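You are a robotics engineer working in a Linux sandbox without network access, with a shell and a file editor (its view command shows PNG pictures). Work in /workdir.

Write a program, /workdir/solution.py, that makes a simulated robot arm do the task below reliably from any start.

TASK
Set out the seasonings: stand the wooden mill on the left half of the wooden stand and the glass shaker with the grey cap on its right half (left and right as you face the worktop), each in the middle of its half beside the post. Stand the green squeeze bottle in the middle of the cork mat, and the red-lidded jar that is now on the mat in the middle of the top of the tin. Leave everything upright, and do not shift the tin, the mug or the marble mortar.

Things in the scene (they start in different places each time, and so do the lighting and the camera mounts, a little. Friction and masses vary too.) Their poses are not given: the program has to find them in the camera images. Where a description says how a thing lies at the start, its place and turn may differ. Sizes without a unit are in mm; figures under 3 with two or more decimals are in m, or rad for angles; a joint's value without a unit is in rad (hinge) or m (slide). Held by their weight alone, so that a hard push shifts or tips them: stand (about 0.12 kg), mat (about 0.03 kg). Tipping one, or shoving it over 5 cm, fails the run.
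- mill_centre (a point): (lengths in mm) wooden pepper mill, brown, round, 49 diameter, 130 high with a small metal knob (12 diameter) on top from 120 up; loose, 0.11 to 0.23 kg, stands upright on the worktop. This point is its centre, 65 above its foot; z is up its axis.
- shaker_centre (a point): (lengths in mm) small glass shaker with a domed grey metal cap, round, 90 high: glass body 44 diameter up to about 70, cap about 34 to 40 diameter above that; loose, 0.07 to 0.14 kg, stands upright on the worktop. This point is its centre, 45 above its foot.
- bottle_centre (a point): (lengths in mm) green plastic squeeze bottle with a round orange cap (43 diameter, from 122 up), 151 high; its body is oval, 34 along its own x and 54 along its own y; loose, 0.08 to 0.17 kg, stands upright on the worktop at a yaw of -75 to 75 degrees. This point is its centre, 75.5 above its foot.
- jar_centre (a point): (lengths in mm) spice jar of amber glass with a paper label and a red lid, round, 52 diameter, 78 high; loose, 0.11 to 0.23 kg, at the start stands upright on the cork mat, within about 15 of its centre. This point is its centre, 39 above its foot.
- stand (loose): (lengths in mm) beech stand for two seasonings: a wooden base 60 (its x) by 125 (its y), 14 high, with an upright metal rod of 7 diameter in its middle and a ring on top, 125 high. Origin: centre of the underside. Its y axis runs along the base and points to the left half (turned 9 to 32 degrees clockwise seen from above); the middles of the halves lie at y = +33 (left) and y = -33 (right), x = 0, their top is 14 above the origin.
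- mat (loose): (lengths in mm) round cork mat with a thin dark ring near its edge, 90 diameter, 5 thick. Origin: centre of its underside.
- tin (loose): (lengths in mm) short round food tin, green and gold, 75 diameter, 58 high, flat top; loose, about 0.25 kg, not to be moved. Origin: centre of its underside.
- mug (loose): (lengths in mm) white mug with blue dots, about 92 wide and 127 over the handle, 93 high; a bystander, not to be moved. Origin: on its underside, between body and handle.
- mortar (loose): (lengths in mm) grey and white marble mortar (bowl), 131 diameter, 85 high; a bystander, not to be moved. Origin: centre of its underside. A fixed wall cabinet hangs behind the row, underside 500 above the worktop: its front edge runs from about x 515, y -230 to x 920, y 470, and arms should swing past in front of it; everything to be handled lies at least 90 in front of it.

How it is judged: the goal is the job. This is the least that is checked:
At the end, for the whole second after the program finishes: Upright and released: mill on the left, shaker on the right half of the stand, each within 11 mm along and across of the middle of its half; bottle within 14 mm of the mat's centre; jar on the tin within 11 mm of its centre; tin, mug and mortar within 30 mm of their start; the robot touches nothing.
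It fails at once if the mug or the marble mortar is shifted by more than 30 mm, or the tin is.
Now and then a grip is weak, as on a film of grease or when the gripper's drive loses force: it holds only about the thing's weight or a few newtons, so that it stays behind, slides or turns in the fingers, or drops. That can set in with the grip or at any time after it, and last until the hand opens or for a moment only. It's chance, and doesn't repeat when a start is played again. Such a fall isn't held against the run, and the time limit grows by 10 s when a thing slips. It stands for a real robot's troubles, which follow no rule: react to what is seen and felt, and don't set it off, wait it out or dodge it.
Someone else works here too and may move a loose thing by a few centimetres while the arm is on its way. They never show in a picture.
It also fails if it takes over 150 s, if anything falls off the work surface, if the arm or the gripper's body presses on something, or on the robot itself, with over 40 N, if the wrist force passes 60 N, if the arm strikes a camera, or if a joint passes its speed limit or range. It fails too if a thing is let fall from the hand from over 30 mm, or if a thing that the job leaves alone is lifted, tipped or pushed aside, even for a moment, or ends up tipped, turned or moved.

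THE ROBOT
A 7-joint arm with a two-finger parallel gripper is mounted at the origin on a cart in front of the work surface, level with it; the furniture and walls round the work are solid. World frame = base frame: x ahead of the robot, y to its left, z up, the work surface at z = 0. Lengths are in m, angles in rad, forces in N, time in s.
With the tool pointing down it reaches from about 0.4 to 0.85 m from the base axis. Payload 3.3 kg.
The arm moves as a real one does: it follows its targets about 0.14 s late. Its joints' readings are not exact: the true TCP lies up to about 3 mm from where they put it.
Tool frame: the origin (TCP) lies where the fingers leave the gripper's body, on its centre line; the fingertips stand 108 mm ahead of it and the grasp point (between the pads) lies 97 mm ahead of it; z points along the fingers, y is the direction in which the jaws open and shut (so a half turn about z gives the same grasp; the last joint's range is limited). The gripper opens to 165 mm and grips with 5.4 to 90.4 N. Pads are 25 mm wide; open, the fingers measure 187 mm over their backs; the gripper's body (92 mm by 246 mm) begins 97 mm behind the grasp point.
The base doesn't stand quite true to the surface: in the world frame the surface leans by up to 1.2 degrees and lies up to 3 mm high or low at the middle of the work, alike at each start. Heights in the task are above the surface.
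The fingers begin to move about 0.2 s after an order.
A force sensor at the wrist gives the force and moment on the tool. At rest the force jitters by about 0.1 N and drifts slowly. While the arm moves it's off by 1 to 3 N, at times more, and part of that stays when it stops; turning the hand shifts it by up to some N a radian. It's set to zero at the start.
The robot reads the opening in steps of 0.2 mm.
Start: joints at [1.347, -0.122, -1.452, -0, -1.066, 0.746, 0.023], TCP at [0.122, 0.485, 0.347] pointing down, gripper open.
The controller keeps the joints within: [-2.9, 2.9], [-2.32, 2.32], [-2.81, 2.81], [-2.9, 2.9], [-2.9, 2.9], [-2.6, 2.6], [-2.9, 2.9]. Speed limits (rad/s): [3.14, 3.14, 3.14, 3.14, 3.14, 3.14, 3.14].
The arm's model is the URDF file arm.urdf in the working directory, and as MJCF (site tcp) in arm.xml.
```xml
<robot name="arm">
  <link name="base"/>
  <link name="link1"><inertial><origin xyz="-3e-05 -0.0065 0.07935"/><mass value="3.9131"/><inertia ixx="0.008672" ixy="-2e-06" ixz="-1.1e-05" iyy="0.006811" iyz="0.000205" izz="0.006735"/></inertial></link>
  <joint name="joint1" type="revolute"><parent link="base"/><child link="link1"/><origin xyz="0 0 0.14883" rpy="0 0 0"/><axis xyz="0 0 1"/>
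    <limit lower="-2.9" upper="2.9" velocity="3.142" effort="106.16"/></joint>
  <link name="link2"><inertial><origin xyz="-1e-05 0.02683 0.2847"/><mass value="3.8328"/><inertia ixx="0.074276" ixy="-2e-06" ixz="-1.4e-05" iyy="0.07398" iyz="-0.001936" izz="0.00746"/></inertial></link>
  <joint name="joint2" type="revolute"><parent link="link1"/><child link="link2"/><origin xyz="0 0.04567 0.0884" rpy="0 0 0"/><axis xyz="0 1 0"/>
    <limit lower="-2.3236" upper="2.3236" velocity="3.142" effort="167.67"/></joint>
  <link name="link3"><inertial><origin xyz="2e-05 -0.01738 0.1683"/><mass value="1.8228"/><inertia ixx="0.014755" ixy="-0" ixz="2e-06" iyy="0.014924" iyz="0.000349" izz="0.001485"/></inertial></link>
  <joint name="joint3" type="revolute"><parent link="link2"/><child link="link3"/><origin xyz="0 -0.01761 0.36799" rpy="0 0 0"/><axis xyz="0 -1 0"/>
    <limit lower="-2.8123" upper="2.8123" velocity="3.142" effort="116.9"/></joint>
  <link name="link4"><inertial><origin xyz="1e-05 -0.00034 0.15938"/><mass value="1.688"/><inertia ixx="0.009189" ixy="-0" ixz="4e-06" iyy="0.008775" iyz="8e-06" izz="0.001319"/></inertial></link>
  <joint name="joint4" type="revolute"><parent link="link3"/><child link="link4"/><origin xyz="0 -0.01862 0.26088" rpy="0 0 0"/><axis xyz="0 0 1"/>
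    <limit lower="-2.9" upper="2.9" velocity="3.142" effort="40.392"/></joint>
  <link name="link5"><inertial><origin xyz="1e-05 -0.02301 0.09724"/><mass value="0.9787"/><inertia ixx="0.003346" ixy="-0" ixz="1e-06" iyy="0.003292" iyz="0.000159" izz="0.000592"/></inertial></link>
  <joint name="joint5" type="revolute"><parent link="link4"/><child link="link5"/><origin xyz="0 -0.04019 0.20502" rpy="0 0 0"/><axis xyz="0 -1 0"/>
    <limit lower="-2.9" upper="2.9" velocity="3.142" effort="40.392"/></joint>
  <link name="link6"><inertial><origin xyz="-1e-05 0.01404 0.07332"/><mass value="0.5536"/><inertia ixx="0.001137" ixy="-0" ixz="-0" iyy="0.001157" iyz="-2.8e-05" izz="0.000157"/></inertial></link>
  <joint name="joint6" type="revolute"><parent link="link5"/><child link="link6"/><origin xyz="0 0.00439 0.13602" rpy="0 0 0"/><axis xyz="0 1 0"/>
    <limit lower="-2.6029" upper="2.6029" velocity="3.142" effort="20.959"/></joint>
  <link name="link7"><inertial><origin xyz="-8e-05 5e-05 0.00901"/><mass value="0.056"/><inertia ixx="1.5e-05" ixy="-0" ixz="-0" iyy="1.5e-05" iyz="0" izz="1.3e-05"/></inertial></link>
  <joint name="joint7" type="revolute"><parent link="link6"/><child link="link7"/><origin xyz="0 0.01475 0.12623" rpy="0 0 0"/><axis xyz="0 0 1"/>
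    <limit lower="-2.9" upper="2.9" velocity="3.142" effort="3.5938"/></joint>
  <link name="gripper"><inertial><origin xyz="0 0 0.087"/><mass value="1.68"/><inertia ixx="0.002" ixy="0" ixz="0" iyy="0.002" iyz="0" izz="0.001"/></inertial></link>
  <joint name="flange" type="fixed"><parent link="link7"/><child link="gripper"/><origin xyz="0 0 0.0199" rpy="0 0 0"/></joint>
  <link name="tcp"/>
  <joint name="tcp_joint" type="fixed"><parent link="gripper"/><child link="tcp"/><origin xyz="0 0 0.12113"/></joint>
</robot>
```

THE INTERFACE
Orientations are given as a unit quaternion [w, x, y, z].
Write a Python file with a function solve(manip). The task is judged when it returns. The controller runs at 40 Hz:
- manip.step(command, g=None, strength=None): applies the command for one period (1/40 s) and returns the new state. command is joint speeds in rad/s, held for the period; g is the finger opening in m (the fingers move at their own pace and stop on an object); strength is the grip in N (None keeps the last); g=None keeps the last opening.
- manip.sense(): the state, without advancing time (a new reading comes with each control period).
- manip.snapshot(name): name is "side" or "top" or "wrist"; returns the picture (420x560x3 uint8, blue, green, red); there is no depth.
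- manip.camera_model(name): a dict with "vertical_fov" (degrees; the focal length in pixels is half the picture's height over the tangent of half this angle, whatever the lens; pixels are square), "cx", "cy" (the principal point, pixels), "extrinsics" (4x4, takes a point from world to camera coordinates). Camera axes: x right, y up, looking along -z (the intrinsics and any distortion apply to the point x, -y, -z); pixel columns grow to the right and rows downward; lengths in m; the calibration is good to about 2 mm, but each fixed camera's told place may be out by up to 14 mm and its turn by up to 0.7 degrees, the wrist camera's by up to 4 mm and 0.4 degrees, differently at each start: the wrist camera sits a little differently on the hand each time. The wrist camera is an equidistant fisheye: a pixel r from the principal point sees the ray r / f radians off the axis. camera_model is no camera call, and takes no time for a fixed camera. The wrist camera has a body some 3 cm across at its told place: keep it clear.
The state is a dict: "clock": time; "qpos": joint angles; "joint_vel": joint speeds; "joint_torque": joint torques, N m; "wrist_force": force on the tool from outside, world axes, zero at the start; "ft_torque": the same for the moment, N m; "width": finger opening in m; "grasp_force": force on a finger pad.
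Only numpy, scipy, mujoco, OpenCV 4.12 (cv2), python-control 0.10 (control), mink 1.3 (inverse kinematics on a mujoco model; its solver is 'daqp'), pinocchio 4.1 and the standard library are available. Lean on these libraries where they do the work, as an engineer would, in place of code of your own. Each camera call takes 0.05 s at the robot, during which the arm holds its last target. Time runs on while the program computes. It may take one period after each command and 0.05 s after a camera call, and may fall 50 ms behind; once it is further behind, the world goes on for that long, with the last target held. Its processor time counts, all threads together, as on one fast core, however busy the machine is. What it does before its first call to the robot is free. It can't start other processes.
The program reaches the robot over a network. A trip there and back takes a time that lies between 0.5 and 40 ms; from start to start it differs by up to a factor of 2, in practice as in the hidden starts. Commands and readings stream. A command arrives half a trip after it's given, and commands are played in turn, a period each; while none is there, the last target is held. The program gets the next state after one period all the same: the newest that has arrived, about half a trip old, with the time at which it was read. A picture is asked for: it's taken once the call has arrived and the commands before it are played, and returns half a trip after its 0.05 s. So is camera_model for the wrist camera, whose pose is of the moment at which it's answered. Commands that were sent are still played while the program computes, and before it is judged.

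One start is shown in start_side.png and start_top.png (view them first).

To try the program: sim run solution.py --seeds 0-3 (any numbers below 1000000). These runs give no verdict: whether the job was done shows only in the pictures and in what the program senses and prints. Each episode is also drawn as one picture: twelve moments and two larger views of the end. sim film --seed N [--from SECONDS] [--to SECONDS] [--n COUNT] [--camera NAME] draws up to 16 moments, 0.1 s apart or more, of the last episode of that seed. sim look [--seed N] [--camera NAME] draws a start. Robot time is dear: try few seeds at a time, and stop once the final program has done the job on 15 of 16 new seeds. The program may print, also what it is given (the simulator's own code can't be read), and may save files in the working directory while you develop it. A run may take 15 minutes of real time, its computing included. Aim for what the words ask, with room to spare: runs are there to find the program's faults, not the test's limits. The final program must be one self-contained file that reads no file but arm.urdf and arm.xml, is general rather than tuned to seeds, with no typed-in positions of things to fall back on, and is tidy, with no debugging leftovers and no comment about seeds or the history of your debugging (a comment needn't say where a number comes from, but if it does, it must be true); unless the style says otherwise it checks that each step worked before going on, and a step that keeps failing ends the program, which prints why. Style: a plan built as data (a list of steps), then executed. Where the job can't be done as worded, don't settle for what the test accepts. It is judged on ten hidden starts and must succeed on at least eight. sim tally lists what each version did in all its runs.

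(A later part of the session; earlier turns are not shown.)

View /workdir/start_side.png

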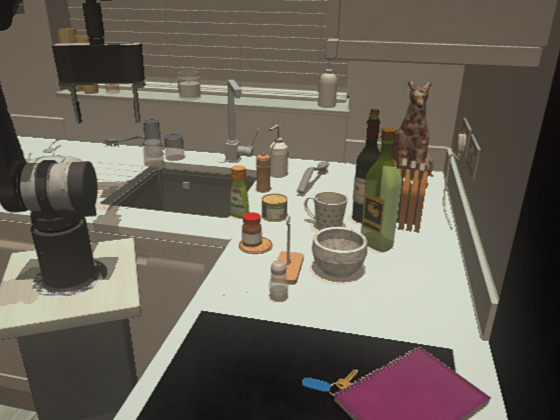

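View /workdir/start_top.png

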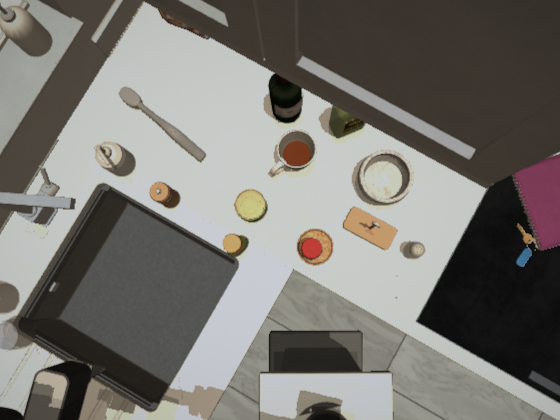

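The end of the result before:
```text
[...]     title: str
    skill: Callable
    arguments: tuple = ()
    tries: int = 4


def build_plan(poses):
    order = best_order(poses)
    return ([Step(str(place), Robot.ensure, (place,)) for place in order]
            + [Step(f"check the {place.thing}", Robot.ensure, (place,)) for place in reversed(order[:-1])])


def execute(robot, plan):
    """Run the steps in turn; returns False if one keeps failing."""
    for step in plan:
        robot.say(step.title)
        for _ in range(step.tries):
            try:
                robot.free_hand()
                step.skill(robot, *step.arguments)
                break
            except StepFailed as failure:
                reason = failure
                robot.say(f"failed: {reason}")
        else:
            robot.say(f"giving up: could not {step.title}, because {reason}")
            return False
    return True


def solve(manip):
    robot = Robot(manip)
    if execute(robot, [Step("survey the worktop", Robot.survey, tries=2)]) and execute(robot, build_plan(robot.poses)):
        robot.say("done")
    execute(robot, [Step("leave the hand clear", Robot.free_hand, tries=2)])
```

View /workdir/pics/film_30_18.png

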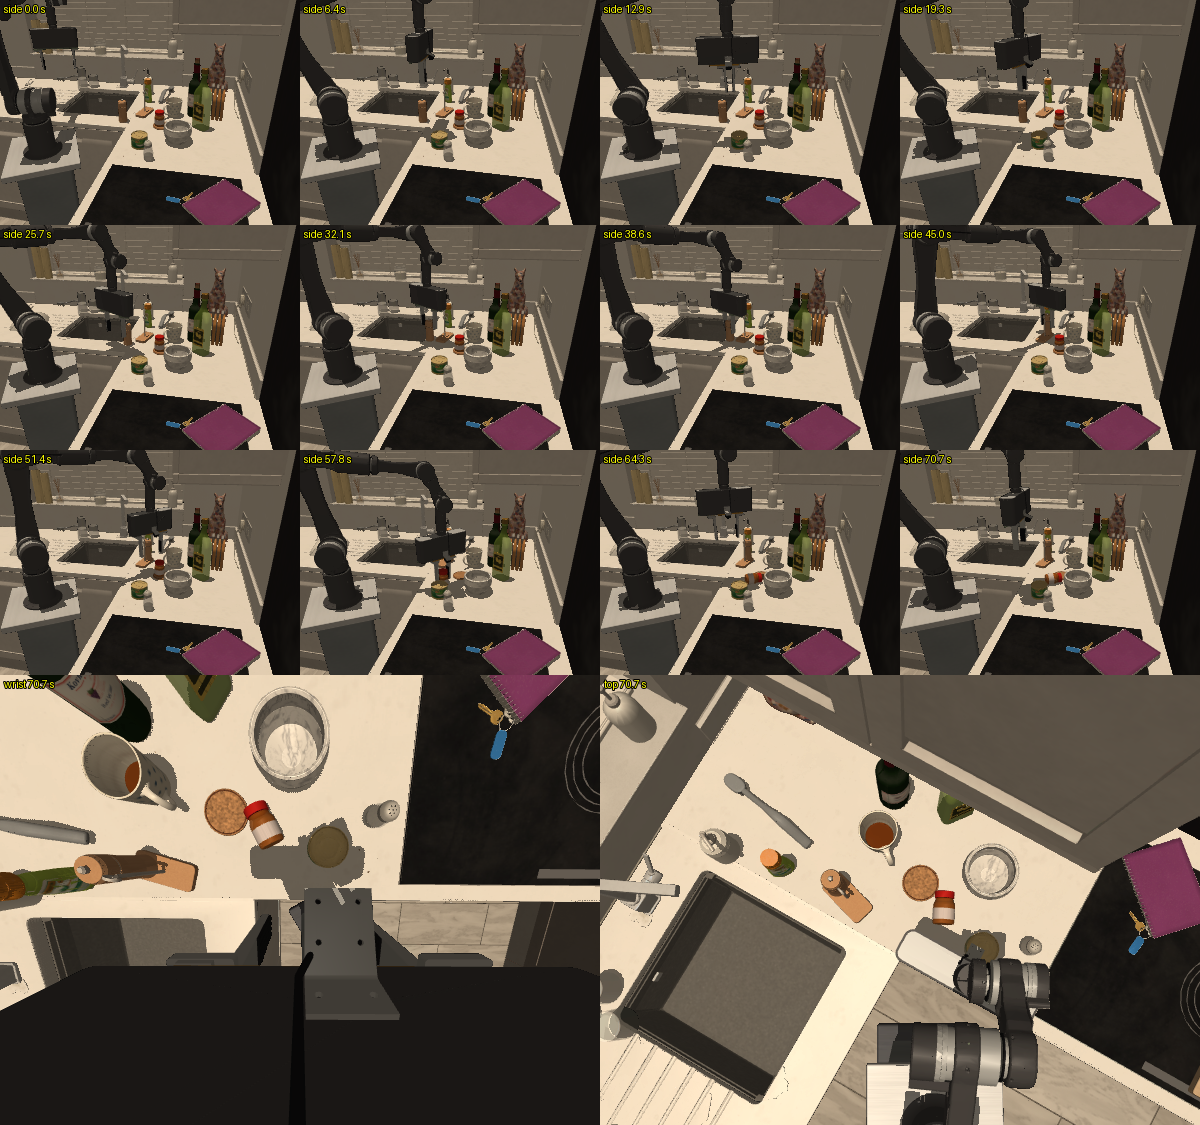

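```bash
cd /workdir && sed -n 350,840p solution.py
```

```bash
cd /workdir && md5sum solution.py && sim run solution.py --seeds 100-103
```

```text


class Finder:
    """Fits one thing's shape to a set of views, given where the other things are."""

    def __init__(self, name, views, poses):
        self.name = name
        self.views = [(view, view.silhouettes(without(poses, name))) for view in views]
        self.neighbours = [(pose[:3, 3], 0.7 * (narrowest(name) + narrowest(other)))
                           for other, pose in without(poses, name).items()
                           if not ({name, other} & LOADS.keys() and {name, other} & SUPPORT_TOP.keys())]

    def scan(self, pose, span, step, turns=(0.0,)):
        """The best pose on a grid of shifts and turns about the given one."""
        axis = np.arange(-round(span / step), round(span / step) + 1) * step
        shifts = np.array([(x, y, 0) for x in axis for y in axis])
        fits = []
        for turn in turns:
            trial = transform(pose[:3, 3], turn) @ transform(-pose[:3, 3]) @ pose
            fit, seen = np.sum([view.evidence(self.name, trial, shifts, hiders, step > 0.0025)
                                for view, hiders in self.views], axis=0)
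            score = fit / (seen + 0.1 + 0.05 * len(self.views))
            for centre, distance in self.neighbours:
                score[np.linalg.norm((trial[:3, 3] + shifts - centre)[:, :2], axis=1) < distance] = 0
            best = score.argmax()
            fits.append(Fit(transform(shifts[best]) @ trial, score[best], seen[best]))
        return max(fits, key=lambda f: f.score)

    def refine(self, pose, span=0.004):
        """The best pose within span of the given one, from coarse to fine."""
        turn = {"stand": 0.05, "bottle": 0.3, "mug": 0.25}.get(self.name, 0.0)
        if self.name == "bottle" and all(np.linalg.norm((view.pose - pose)[:2, 3]) < 0.04 for view, _ in self.views):
            turn = 0.0      # from straight above, the cap hides the oval body
        steps = np.array([0, -1, 1, -2, 2]) if turn else np.zeros(1)
        if span > 0.005:
            pose = self.scan(pose, span, 0.004, steps * 2 * turn).pose
        pose = self.scan(pose, 0.0045, 0.0015, steps * turn).pose
        return self.scan(pose, 0.0015, 0.0005, steps * turn / 3)

    def search(self, x_range, y_range, z=0.0):
        """The best pose anywhere in a stretch of the worktop."""
        tile = 0.048
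        fits = [self.scan(transform((x, y, z)), tile, 0.006, YAWS.get(self.name, [0.0]))
                for x in np.arange(x_range[0] + tile, x_range[1], 2 * tile)
                for y in np.arange(y_range[0] + tile, y_range[1], 2 * tile)]
        likeliest = sorted(fits, key=lambda f: -f.score)[:2]
        return max((self.refine(f.pose, 0.012) for f in likeliest), key=lambda f: f.score)


def calibrate_mount(views, poses):
    """The correction to the camera's told place on the hand that makes the views agree on where things are."""
    names = [name for name in poses if name not in BYSTANDERS]
    marks = np.array([apply(poses[name], np.vstack([p.points for p in SHAPES[name] if p.colour]).mean(0))
                      for name in names])
    sightings = []
    for view, (k, name) in itertools.product(views, enumerate(names)):
        fit = Finder(name, [view], poses).refine(poses[name], 0.008)
        if fit.seen > 0.5 and fit.score > GOOD_FIT:
            sightings.append((view, k, view.project(marks[k] + fit.pose[:3, 3] - poses[name][:3, 3])))

    def residuals(x):
        points = marks + np.c_[x[6:].reshape(-1, 2), np.zeros(len(marks))]
        undo = np.linalg.inv(displacement(x[:6]))
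        errors = [view.project(apply(view.pose @ undo @ np.linalg.inv(view.pose), points[k])) - pixel
                  for view, k, pixel in sightings]
        return np.r_[np.ravel(errors), x[:3] / 0.003, x[3:6] / 0.005, x[6:] / 0.05]

    return displacement(least_squares(residuals, np.zeros(6 + 2 * len(names)), loss="soft_l1", x_scale=1e-3).x[:6])


# ------------------------------------------------------------------ finding room

CELL, MAP_ORIGIN, MAP_SHAPE = 0.004, np.array([0.1, -0.25]), (176, 278)
SIDE_GAP, TOP_GAP, SLACK = 0.006, 0.008, 0.03


def cell_of(xy):
    return np.round((xy - MAP_ORIGIN) / CELL).astype(int)


def paint(image, cells, value):
    cv2.fillPoly(image, [np.round(cells[:, ::-1] * 16).astype(np.int32)], value, shift=4)


def grown(points, margin):
    """The convex outline of points in the plane, grown by a margin."""
    hull = cv2.convexHull(points.astype(np.float32))
    return cv2.convexHull((hull + disc(0, 0, margin)).reshape(-1, 2).astype(np.float32))[:, 0]


def footprint(outlines, headings=(0.0,), margin=SIDE_GAP):
    """The cells that outlines in the hand's frame cover, about the centre of a square mask."""
    reach = int(np.ceil((np.linalg.norm(np.vstack(outlines), axis=1).max() + margin) / CELL))
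    mask = np.zeros((2 * reach + 1,) * 2, np.uint8)
    for heading, outline in itertools.product(headings, outlines):
        paint(mask, grown(outline @ transform(yaw=heading)[:2, :2].T, margin) / CELL + reach, 1)
    return mask


@cache
def edge_distance():
    inside = np.zeros(MAP_SHAPE, np.uint8)
    paint(inside, (WORKTOP - MAP_ORIGIN) / CELL, 1)
    return cv2.distanceTransform(inside, cv2.DIST_L2, 5) * CELL


class HeightMap:
    """The height of whatever stands on each cell of the worktop.

    With slack, the seasonings that stand free on it count as that much wider, since someone may shift them.
    """

    def __init__(self, poses, slack=0.0):
        blocks = list(FURNITURE)
        for name, pose in poses.items():
            margin = 0.005 if name in BYSTANDERS else 0.0
            for part in SHAPES[name]:
                points = apply(pose, part.points)
                outline = grown(points[:, :2], margin + slack * (name in LOADS and pose[2, 3] == 0))
                blocks.append((outline, float(points[:, 2].max() + margin)))
        self.heights = np.zeros(MAP_SHAPE, np.float32)
        for outline, height in sorted(blocks, key=lambda block: block[1]):
            paint(self.heights, (outline - MAP_ORIGIN) / CELL, height)

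    def under(self, xy, mask):
        cells = np.clip(np.argwhere(mask) - len(mask) // 2 + cell_of(xy), 0, np.array(MAP_SHAPE) - 1)
        return self.heights[cells[:, 0], cells[:, 1]].max()

    def lowest_hand(self, xy, heading, opening, gap=SIDE_GAP):
        """The lowest grasp point height for the empty hand at one place, with room to close."""
        jaws = np.vstack(finger_outlines(opening))
        return max(self.under(xy, footprint([BODY], [heading])) + TOP_GAP - BODY_ABOVE,
                   self.under(xy, footprint([jaws], [heading], gap)) + TOP_GAP + TIP_BELOW)

    def lowest_approach(self, xy, heading, opening):
        """The lowest height at which the open hand can come up to xy from CLOSE_LOOK behind it."""
        return 0.004 + max(self.lowest_hand(xy - back * direction(heading), heading, opening + 0.01)
                           for back in np.linspace(0.015, CLOSE_LOOK, 4))

    def spare_opening(self, xy, z, heading, width):
        """How much wider than a thing the jaws can open there; 0 if the hand doesn't fit at all."""
        options = [(0.06, SIDE_GAP), (0.04, SIDE_GAP), (0.026, SIDE_GAP), (0.014, SIDE_GAP), (0.01, 0.001)]
        return next((spare for spare, gap in options if self.lowest_hand(xy, heading, width + spare, gap) <= z), 0.0)


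class Routes:
    """The safest ways to carry a thing: low, and away from the worktop's edge."""

    def __init__(self, poses, name, grip, headings):
        load, heights = LOADS[name], HeightMap(without(poses, name)).heights
        sweep = np.linspace(*headings, 2 + int(abs(headings[1] - headings[0]) / 0.15))

        def highest(outlines, turns):
            return cv2.dilate(heights, footprint(outlines, turns))

        self.below = highest([disc(0, 0, load.radius)], [0.0])
        core = cv2.erode(heights, footprint([disc(0, 0, 0.005)]))
        self.can_stand = ((highest([disc(0, 0, load.radius - 0.011)], [0.0]) == core) & (edge_distance() > 0.02)
                          & np.isin(core, np.float32([0.0, *SUPPORT_TOP.values()])))
        self.floor = np.maximum.reduce([self.below + STEP_UP * (self.below > 0) + HOVER + grip,
                                        highest(finger_outlines(load.width), sweep) + TOP_GAP + TIP_BELOW,
                                        highest([BODY], sweep) + TOP_GAP - BODY_ABOVE])
        foot = cv2.dilate(self.floor, np.ones((3, 3), np.uint8)) - grip
        high = ramp(foot, 0.025, 0.06)
        x, y = np.indices(MAP_SHAPE) * CELL + MAP_ORIGIN[:, None, None]
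        shifted = HeightMap(without(poses, name), SLACK).heights - heights
        exposed = cv2.dilate(shifted, footprint([disc(0, 0, load.radius + 0.006)])) > 0
        risk = (1 + 3 * high + 4 * cv2.GaussianBlur(high, (0, 0), 4.0) + 2 * exposed
                + 8 * ramp(edge_distance(), 0.045, 0.015) + 30 * (x > wrist_x_limit(y)) + 1000 * (foot > 0.2))
        index = np.arange(risk.size).reshape(MAP_SHAPE)
        inner = index[2:-2, 2:-2].ravel()
        moves = np.array([(0, 1), (1, 0), (1, 1), (1, -1), (1, 2), (2, 1), (1, -2), (2, -1)])
        a, b = np.broadcast_arrays(inner, inner + (moves @ (MAP_SHAPE[1], 1))[:, None])
        risk, foot = risk.ravel(), foot.ravel()
        cost = np.hypot(*moves.T)[:, None] * CELL * (risk[a] + risk[b]) / 2 + 2 * np.abs(foot[a] - foot[b])
        self.graph = csr_matrix((cost.ravel(), (a.ravel(), b.ravel())), shape=(risk.size,) * 2)

    def spread(self, xy):
        """The cost of the best way from xy to each cell, and the cell before it on that way."""
        source = np.ravel_multi_index(cell_of(xy), MAP_SHAPE)
        cost, before = dijkstra(self.graph, directed=False, indices=source, return_predecessors=True)
        return cost.reshape(MAP_SHAPE), before

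    def path(self, start, goal, heading):
        """Hand poses from the hand pose start to just clear of what lies under goal."""
        before = self.spread(goal)[1]
        nodes = [np.ravel_multi_index(cell_of(start[:2]), MAP_SHAPE)]
        while before[nodes[-1]] >= 0:
            nodes.append(before[nodes[-1]])
        xy = np.c_[np.unravel_index(nodes, MAP_SHAPE)] * CELL + MAP_ORIGIN
        xy = np.vstack([start[:2], xy[1:-1], goal])
        xy = np.vstack([start[:2], gaussian_filter1d(xy, 1.5, axis=0, mode="nearest")[1:-1], goal])
        along = np.r_[0, np.cumsum(np.linalg.norm(np.diff(xy, axis=0), axis=1))]
        floor = self.floor[tuple(cell_of(xy).T)]
        z = (floor - 1.5 * np.maximum(np.abs(along - along[:, None]) - 0.006, 0)).max(1)
        return np.c_[xy, z, np.linspace(start[3], heading, len(z))]


# ------------------------------------------------------------------ the arm

PERIOD = 1 / 40
LAG = 6                     # periods by which the arm trails its targets
HAND_MASS = 1.8


class Arm:
    """Moves the hand along paths in the work frame, and works the gripper."""

    def __init__(self, manip):
        self.manip = manip
        model = mujoco.MjModel.from_xml_path("arm.xml")
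        self.target, self.measured = mink.Configuration(model), mink.Configuration(model)
        self.reach = mink.FrameTask("tcp", "site", position_cost=1.0, orientation_cost=0.5, lm_damping=1e-3)
        self.posture = mink.PostureTask(model, cost=np.array([0, 2, 2, 20, 2, 2, 0]) * 1e-3, gain=0.05)
        self.limits = [mink.ConfigurationLimit(model, min_distance_from_limits=0.04),
                       mink.VelocityLimit(model, {f"joint{i}": 2.4 for i in range(1, 8)})]
        self.state = manip.sense()
        self.target.update(self.state["qpos"])
        self.posture.set_target(self.state["qpos"])
        self.trim = np.zeros(7)
        self.opening = self.state["width"]
        frame = self.frame()
        self.hand = hand_pose(frame[:2, 3], frame[2, 3], yaw_of(frame))
        self.trail = deque([self.hand] * 20, maxlen=20)
        self.lifts = deque([0.0], maxlen=40)
        self.climb = 0.0
        self.weakest_grip = 0.0

    def frame(self):
        """The hand's frame by the joints' readings."""
        self.measured.update(self.state["qpos"])
        tcp = self.measured.get_transform_frame_to_world("tcp", "site").as_matrix()
        return WORLD_IN_WORK @ tcp @ np.linalg.inv(TCP_IN_HAND)

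    def tick(self, hand):
        self.reach.set_target(mink.SE3.from_matrix(WORK_IN_WORLD @ hand_frame(hand) @ TCP_IN_HAND))
        speeds = mink.solve_ik(self.target, [self.reach, self.posture], PERIOD, "daqp", limits=self.limits)
        self.target.integrate_inplace(speeds, PERIOD)
        correction = 0.2 * self.trim
        self.trim -= correction
        self.state = self.manip.step(speeds + correction / PERIOD, self.opening, GRIP_FORCE)
        self.hand = hand
        self.trail.append(hand)
        self.weakest_grip = min(self.weakest_grip, self.state["grasp_force"])
        self.measured.update(self.state["qpos"])
        tcp = self.measured.get_transform_frame_to_world("tcp", "site").rotation()
        climb = tcp.apply(self.measured.get_frame_jacobian("tcp", "site")[:3] @ self.state["joint_vel"])[2]
        self.lifts.append(self.state["wrist_force"][2] + HAND_MASS * (climb - self.climb) / PERIOD)
        self.climb = climb

    def follow(self, poses, speed=0.3, stop=None):
        """Go through hand poses with rounded corners. Returns False if stop() ended the move early."""
        poses = np.vstack([self.hand, *poses])
        steps = np.diff(poses, axis=0)
        times = np.maximum(np.linalg.norm(steps[:, :3], axis=1) / speed, np.abs(steps[:, 3]) / 1.5)
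        times = np.r_[0, np.cumsum(times)]
        blend = 3 if speed < 0.05 else 5 if speed < 0.1 else 7 if speed < 0.2 else 9
        ticks = np.arange(1 - blend, times[-1] / PERIOD + blend) * PERIOD
        path = np.stack([np.interp(ticks, times, axis) for axis in poses.T], 1)
        for _ in range(2):
            path = uniform_filter1d(path, blend, axis=0, mode="nearest")
        for hand in path:
            self.tick(hand)
            if stop and stop():
                return False
        return True

    def wait(self, seconds):
        for _ in range(round(seconds / PERIOD)):
            self.tick(self.hand)

    def settle(self):
        """Let the arm come to rest, and start taking out what the joints fall short of their targets."""
        self.wait(0.3)
        self.trim = np.clip(0.7 * (self.target.q - self.state["qpos"]), -0.004, 0.004)

    def lift_force(self, periods=8):
        """The vertical force on the hand over the last periods, less the hand's own inertia."""
        return np.mean(list(self.lifts)[-periods:])

    def usual_lift(self):
        """That force as it was over the second before."""
        return np.median(list(self.lifts)[:-4])

    def bump(self, vertical=7.0, sideways=16.0):
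        """A test for a force on the hand beyond the present one."""
        rest = self.state["wrist_force"].copy()

        def test():
            force = self.state["wrist_force"] - rest
            return force[2] > vertical or np.hypot(*force[:2]) > sideways
        return test

    def move(self, poses, speed=0.3):
        """Follow a path on which nothing should be touched."""
        if not self.follow(poses, speed, self.bump()):
            self.follow([self.trail[-2 * LAG]], speed=0.15)
            raise StepFailed("the hand touched something on its way")

    def set_jaws(self, opening):
        """Open or close until the fingers come to rest."""
        self.opening = opening
        self.wait(0.3)
        widths = []
        while len(widths) < 4 or (np.ptp(widths[-4:]) > 0.0005 and len(widths) < 60):
            self.tick(self.hand)
            widths.append(self.state["width"])


def wrist_can_turn(xy, heading):
    """Whether the last joint's range allows this heading there."""
    return abs(np.arctan2(xy[1], xy[0]) - heading) < 2.7


# ------------------------------------------------------------------ the job

@dataclass(frozen=True)
class Place:
    """Stand a thing on a support, at y along the support's own y axis, or spare further out than that."""
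    thing: str
    support: str
    y: float = 0.0
    spare: float = 0.0

    def spot(self, poses, outward=0.0):
        y = self.y + np.sign(self.y) * (self.spare + outward)
        return apply(poses[self.support], (0, y, SUPPORT_TOP[self.support]))

    def offset(self, poses):
        """How far the thing is from the middle of its place."""
        return np.linalg.norm(poses[self.thing][:3, 3] - self.spot(poses, -self.spare))

    def __str__(self):
        return f"stand the {self.thing} on the {self.support}"


# The mill stands a little outside the middle of its half, where its head clears the ring on the post.
JOB = (Place("shaker", "stand", -0.033), Place("mill", "stand", 0.033, spare=0.003),
       Place("jar", "tin"), Place("bottle", "mat"))
PLACED_WITHIN, STILL_WITHIN = 0.007, 0.0085
NUDGE = 0.025               # a thing this near its spot is just slid there
POST_DETOUR = 0.016         # a thing comes to the stand this much further from the post, then slides in
SURVEY = [hand_pose((x, y), 0.26, heading) for x, y, heading in
          ((0.43, 0.475, 1.5), (0.44, 0.235, 1.5), (0.335, 0.36, 0.0), (0.315, 0.245, 0.0),
           (0.44, 0.33, -1.3), (0.38, 0.135, -1.3))]
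ROW_X, BACK_X, ROW_Y = (0.26, 0.55), (0.47, 0.66), (-0.06, 0.7)


@dataclass
class Grip:
    """How a thing is to be taken and set down."""
    height: float
    take_heading: float
    leave_heading: float
    cost: float


def choose_grip(place, poses, hand_heading=None):
    """The grip height and hand headings that leave most room at both ends with least turning."""
    load, start, goal = LOADS[place.thing], poses[place.thing][:3, 3], place.spot(poses)
    room = HeightMap(without(poses, place.thing))
    anywhere = np.radians(np.arange(-105, 106, 15))
    leave = anywhere
    if place.support == "stand":
        across = wrap(yaw_of(poses["stand"]), np.pi) + np.array([-np.pi / 2, np.pi / 2])
        leave = (across[:, None] + np.radians([0, -15, 15])).ravel()
    take = np.unique(np.r_[anywhere, leave])

    def crowding(point, height, headings, wanted):
        spare = np.array([room.spare_opening(point[:2], point[2] + height, h, load.width) for h in headings])
        reachable = np.array([wrist_can_turn(point, h) for h in headings])
        return 2 * ramp(spare, wanted, 0.0) + 20 * (spare == 0) + 100 * ~reachable

    behind = start[0] - CLOSE_LOOK * np.cos(take)
    take_cost = 0.1 * np.abs(take) + 100 * np.maximum(behind - wrist_x_limit(start[1]), 0)
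    last_look = np.array([room.lowest_approach(start[:2], h, load.width + 0.06) for h in take])
    take_cost = take_cost + 12 * np.maximum(last_look - start[2] - load.grip - 0.06, 0)
    if place.thing == "bottle":
        askew = np.abs(wrap(take - np.pi / 2 - yaw_of(poses["bottle"]), np.pi))
        take_cost = take_cost + 6 * ramp(askew, 0.2, 1.0)
    if hand_heading is not None:
        take_cost = take_cost + 0.05 * np.abs(take - hand_heading) + 0.1 * (np.abs(take - hand_heading) > 0.05)
    leave_cost = 0.4 * (1 - direction(leave).T @ (goal - start)[:2] / max(np.linalg.norm(goal - start), 0.1))
    grips = []
    for extra in (0.0, 0.012, 0.024):
        height = load.grip + extra
        cost = ((take_cost + crowding(start, height, take, 0.06))[:, None] + 60 * extra
                + leave_cost + crowding(goal, height, leave, 0.026) + 0.7 * np.abs(take[:, None] - leave))
        i, j = np.unravel_index(cost.argmin(), cost.shape)
        grips.append(Grip(height, take[i], leave[j], cost[i, j]))
        if cost[i, j] < 60 * (extra + 0.012):
            break
    return min(grips, key=lambda grip: grip.cost)


def best_order(poses):
    """The order of the job's places with the lowest carrying, the jar leaving the mat before the bottle comes."""
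    @cache
    def cost(place, done):
        now = {**poses, **{p.thing: transform(p.spot(poses)) for p in done}}
        grip = choose_grip(place, now)
        routes = Routes(now, place.thing, grip.height, (grip.take_heading, grip.leave_heading))
        way = routes.spread(now[place.thing][:2, 3])[0][tuple(cell_of(place.spot(now, POST_DETOUR)[:2]))]
        return way + 0.1 * grip.cost

    orders = [order for order in itertools.permutations(JOB)
              if [p.thing for p in order].index("jar") < [p.thing for p in order].index("bottle")]
    return min(orders, key=lambda order: sum(cost(p, frozenset(order[:i])) for i, p in enumerate(order)))


class Robot:
    """The skills that the plan's steps call on, and what is known of the scene."""

    def __init__(self, manip):
        self.manip, self.arm = manip, Arm(manip)
        self.model = manip.camera_model("wrist")
        self.told_mount = np.linalg.inv(self.model["extrinsics"] @ WORK_IN_WORLD @ self.arm.frame())
        self.mount_error = np.eye(4)
        self.poses = {}
        self.held = self.grip = self.in_hand = None
        self.held_width = self.held_force = self.empty_force = self.weight = 0.0

    def say(self, text):
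        print(f"{self.arm.state['clock']:5.1f} s  {text}")

    # -- looking

    def picture(self):
        self.arm.settle()
        picture = self.manip.snapshot("wrist")
        self.arm.state = self.manip.sense()
        hand = self.arm.frame()
        return View(picture, self.model, hand @ self.told_mount @ self.mount_error, hand, self.arm.state["width"])

    def survey(self):
        """Find every thing, and calibrate the camera's mount on them."""
        self.rise()
        self.arm.opening = 0.02
        views = []
        for hand in SURVEY:
            self.arm.move([hand], speed=0.4)
            views.append(self.picture())
        self.poses = {}
        for name in SHAPES:
            z = SUPPORT_TOP["mat"] if name == "jar" else 0.0
            fit = Finder(name, views, self.poses).search(BACK_X if name in BYSTANDERS else ROW_X, ROW_Y, z)
            if fit.score < 0.6 * GOOD_FIT:
                raise StepFailed(f"the {name} was not found")
            self.poses[name] = fit.pose
            if name in ("tin", "shaker"):       # once on the large things, to sharpen the search, and once on all
                error = calibrate_mount(views, self.poses)
                self.mount_error = self.mount_error @ error
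                for view in views:
                    view.pose = view.pose @ error
        for name in SHAPES:
            finder, pose = Finder(name, views, self.poses), self.poses[name]
            if name in ("bottle", "mug"):
                pose = finder.scan(pose, 0.003, 0.0015, np.arange(-1.5, 1.6, 0.125)).pose
            self.record(name, finder.refine(pose).pose)

    def support_height(self, xy):
        """The height of the support that a thing standing at xy rests on."""
        for name, top in SUPPORT_TOP.items():
            outline = cv2.convexHull(apply(self.poses[name], SHAPES[name][0].points)[:, :2].astype(np.float32))
            if cv2.pointPolygonTest(outline, (float(xy[0]), float(xy[1])), False) > 0:
                return top
        return 0.0

    def record(self, name, pose):
        yaw = wrap(yaw_of(pose), np.pi) if name == "stand" else yaw_of(pose)
        self.poses[name] = transform((*pose[:2, 3], self.support_height(pose[:2, 3]) if name in LOADS else 0.0), yaw)

    def find_near(self, finder, known):
        """The best fit around a thing's known place, on any level that it could be standing on there."""
        if finder.name not in LOADS:
            return finder.refine(known, 0.064)
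        levels = {self.support_height(xy) for xy in [known[:2, 3], *disc(*known[:2, 3], 0.05)]}
        fits = [finder.refine(transform((*known[:2, 3], z), yaw_of(known)), 0.072) for z in levels]
        return max(fits, key=lambda f: f.score - 0.3 * (self.support_height(f.pose[:2, 3]) != f.pose[2, 3]))

    def look(self, *wanted):
        """Measure the wanted things anew, and follow any other that has moved. Returns those not found."""
        view, missing = self.picture(), []
        if self.held:
            self.poses[self.held] = self.arm.frame() @ self.in_hand
        for name in sorted(without(self.poses, self.held), key=lambda n: n not in wanted):
            finder, known = Finder(name, [view], self.poses), self.poses[name]
            fit = finder.refine(known) if name in wanted else finder.scan(known, 0.0045, 0.0015)
            if name not in wanted and (fit.seen < 0.4 or fit.score > 0.7 * GOOD_FIT):
                continue
            if fit.score < 1.2 * GOOD_FIT:
```

```text
0978c2833370f433365bdd0c26c6a906  solution.py
seed 100: ran (91.86 s, 10.68 s of it while the program computed)
  peaks (forces smoothed over 0.04 s; joint_speed as a share of its limit): {'wrist_N': 14.26, 'joint_speed': 0.66}
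  printed:
      0.0 s  survey the worktop
      9.6 s  stand the jar on the tin
     35.7 s  the jar stands 1.7 mm from its spot
     35.7 s  stand the mill on the stand
     58.2 s  the mill stands 3.9 mm from its spot
     58.2 s  stand the shaker on the stand
     72.1 s  the shaker stands 1.0 mm from its spot
     72.1 s  stand the bottle on the mat
     86.0 s  the bottle stands 1.6 mm from its spot
     86.0 s  check the shaker
     87.5 s  check the mill
     88.6 s  check the jar
     90.5 s  done
     90.5 s  leave the hand clear
seed 101: ran (108.52 s, 9.86 s of it while the program computed)
  peaks (forces smoothed over 0.04 s; joint_speed as a share of its limit): {'wrist_N': 15.95, 'joint_speed': 0.68}
  printed:
      0.0 s  survey the worktop
      9.6 s  stand the jar on the tin
     33.7 s  the jar stands 0.3 mm from its spot
     33.7 s  stand the mill on the stand
     41.0 s  failed: the mill slipped
     49.6 s  failed: the grip on the mill does not hold
     66.1 s  the mill stands 3.0 mm from its spot
     66.1 s  stand the bottle on the mat
     84.3 s  the bottle stands 2.8 mm from its spot
     84.3 s  stand the shaker on the stand
    102.7 s  the shaker stands 3.1 mm from its spot
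    102.7 s  check the bottle
    104.5 s  check the mill
    106.0 s  check the jar
    107.2 s  done
    107.2 s  leave the hand clear
seed 102: ran (97.94 s, 10.33 s of it while the program computed)
  peaks (forces smoothed over 0.04 s; joint_speed as a share of its limit): {'wrist_N': 12.36, 'joint_speed': 0.59}; upsets: ['mill was moved 26 mm at 22.4 s']
  printed:
      0.0 s  survey the worktop
      9.5 s  stand the shaker on the stand
     33.6 s  the shaker stands 1.6 mm from its spot
     33.6 s  stand the jar on the tin
     51.1 s  the jar stands 2.4 mm from its spot
     51.1 s  stand the mill on the stand
     54.1 s  the mill is 25 mm from where it was expected
     73.0 s  the mill stands 4.7 mm from its spot
     73.0 s  stand the bottle on the mat
     92.2 s  the bottle stands 3.9 mm from its spot
     92.2 s  check the mill
     93.2 s  check the jar
     95.1 s  check the shaker
     96.6 s  done
     96.6 s  leave the hand clear
seed 103: ran (91.28 s, 10.06 s of it while the program computed)
  peaks (forces smoothed over 0.04 s; joint_speed as a share of its limit): {'wrist_N': 11.46, 'joint_speed': 0.59}; upsets: ['mill was moved 18 mm at 35.7 s']
  printed:
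      0.0 s  survey the worktop
      9.6 s  stand the jar on the tin
     34.3 s  the jar stands 1.1 mm from its spot
     34.3 s  stand the mill on the stand
     36.7 s  the mill is 19 mm from where it was expected
     51.5 s  the mill stands 2.9 mm from its spot
     51.5 s  stand the bottle on the mat
     64.7 s  the bottle stands 0.7 mm from its spot
     64.7 s  stand the shaker on the stand
     85.7 s  the shaker stands 1.3 mm from its spot
     85.7 s  check the bottle
     87.0 s  check the mill
     88.3 s  check the jar
     90.0 s  done
     90.0 s  leave the hand clear
seed 100 drawn, picture: /workdir/pics/film_35_100.png
seed 101 drawn, picture: /workdir/pics/film_35_101.png
seed 102 drawn, picture: /workdir/pics/film_35_102.png
seed 103 drawn, picture: /workdir/pics/film_35_103.png
4 run
```

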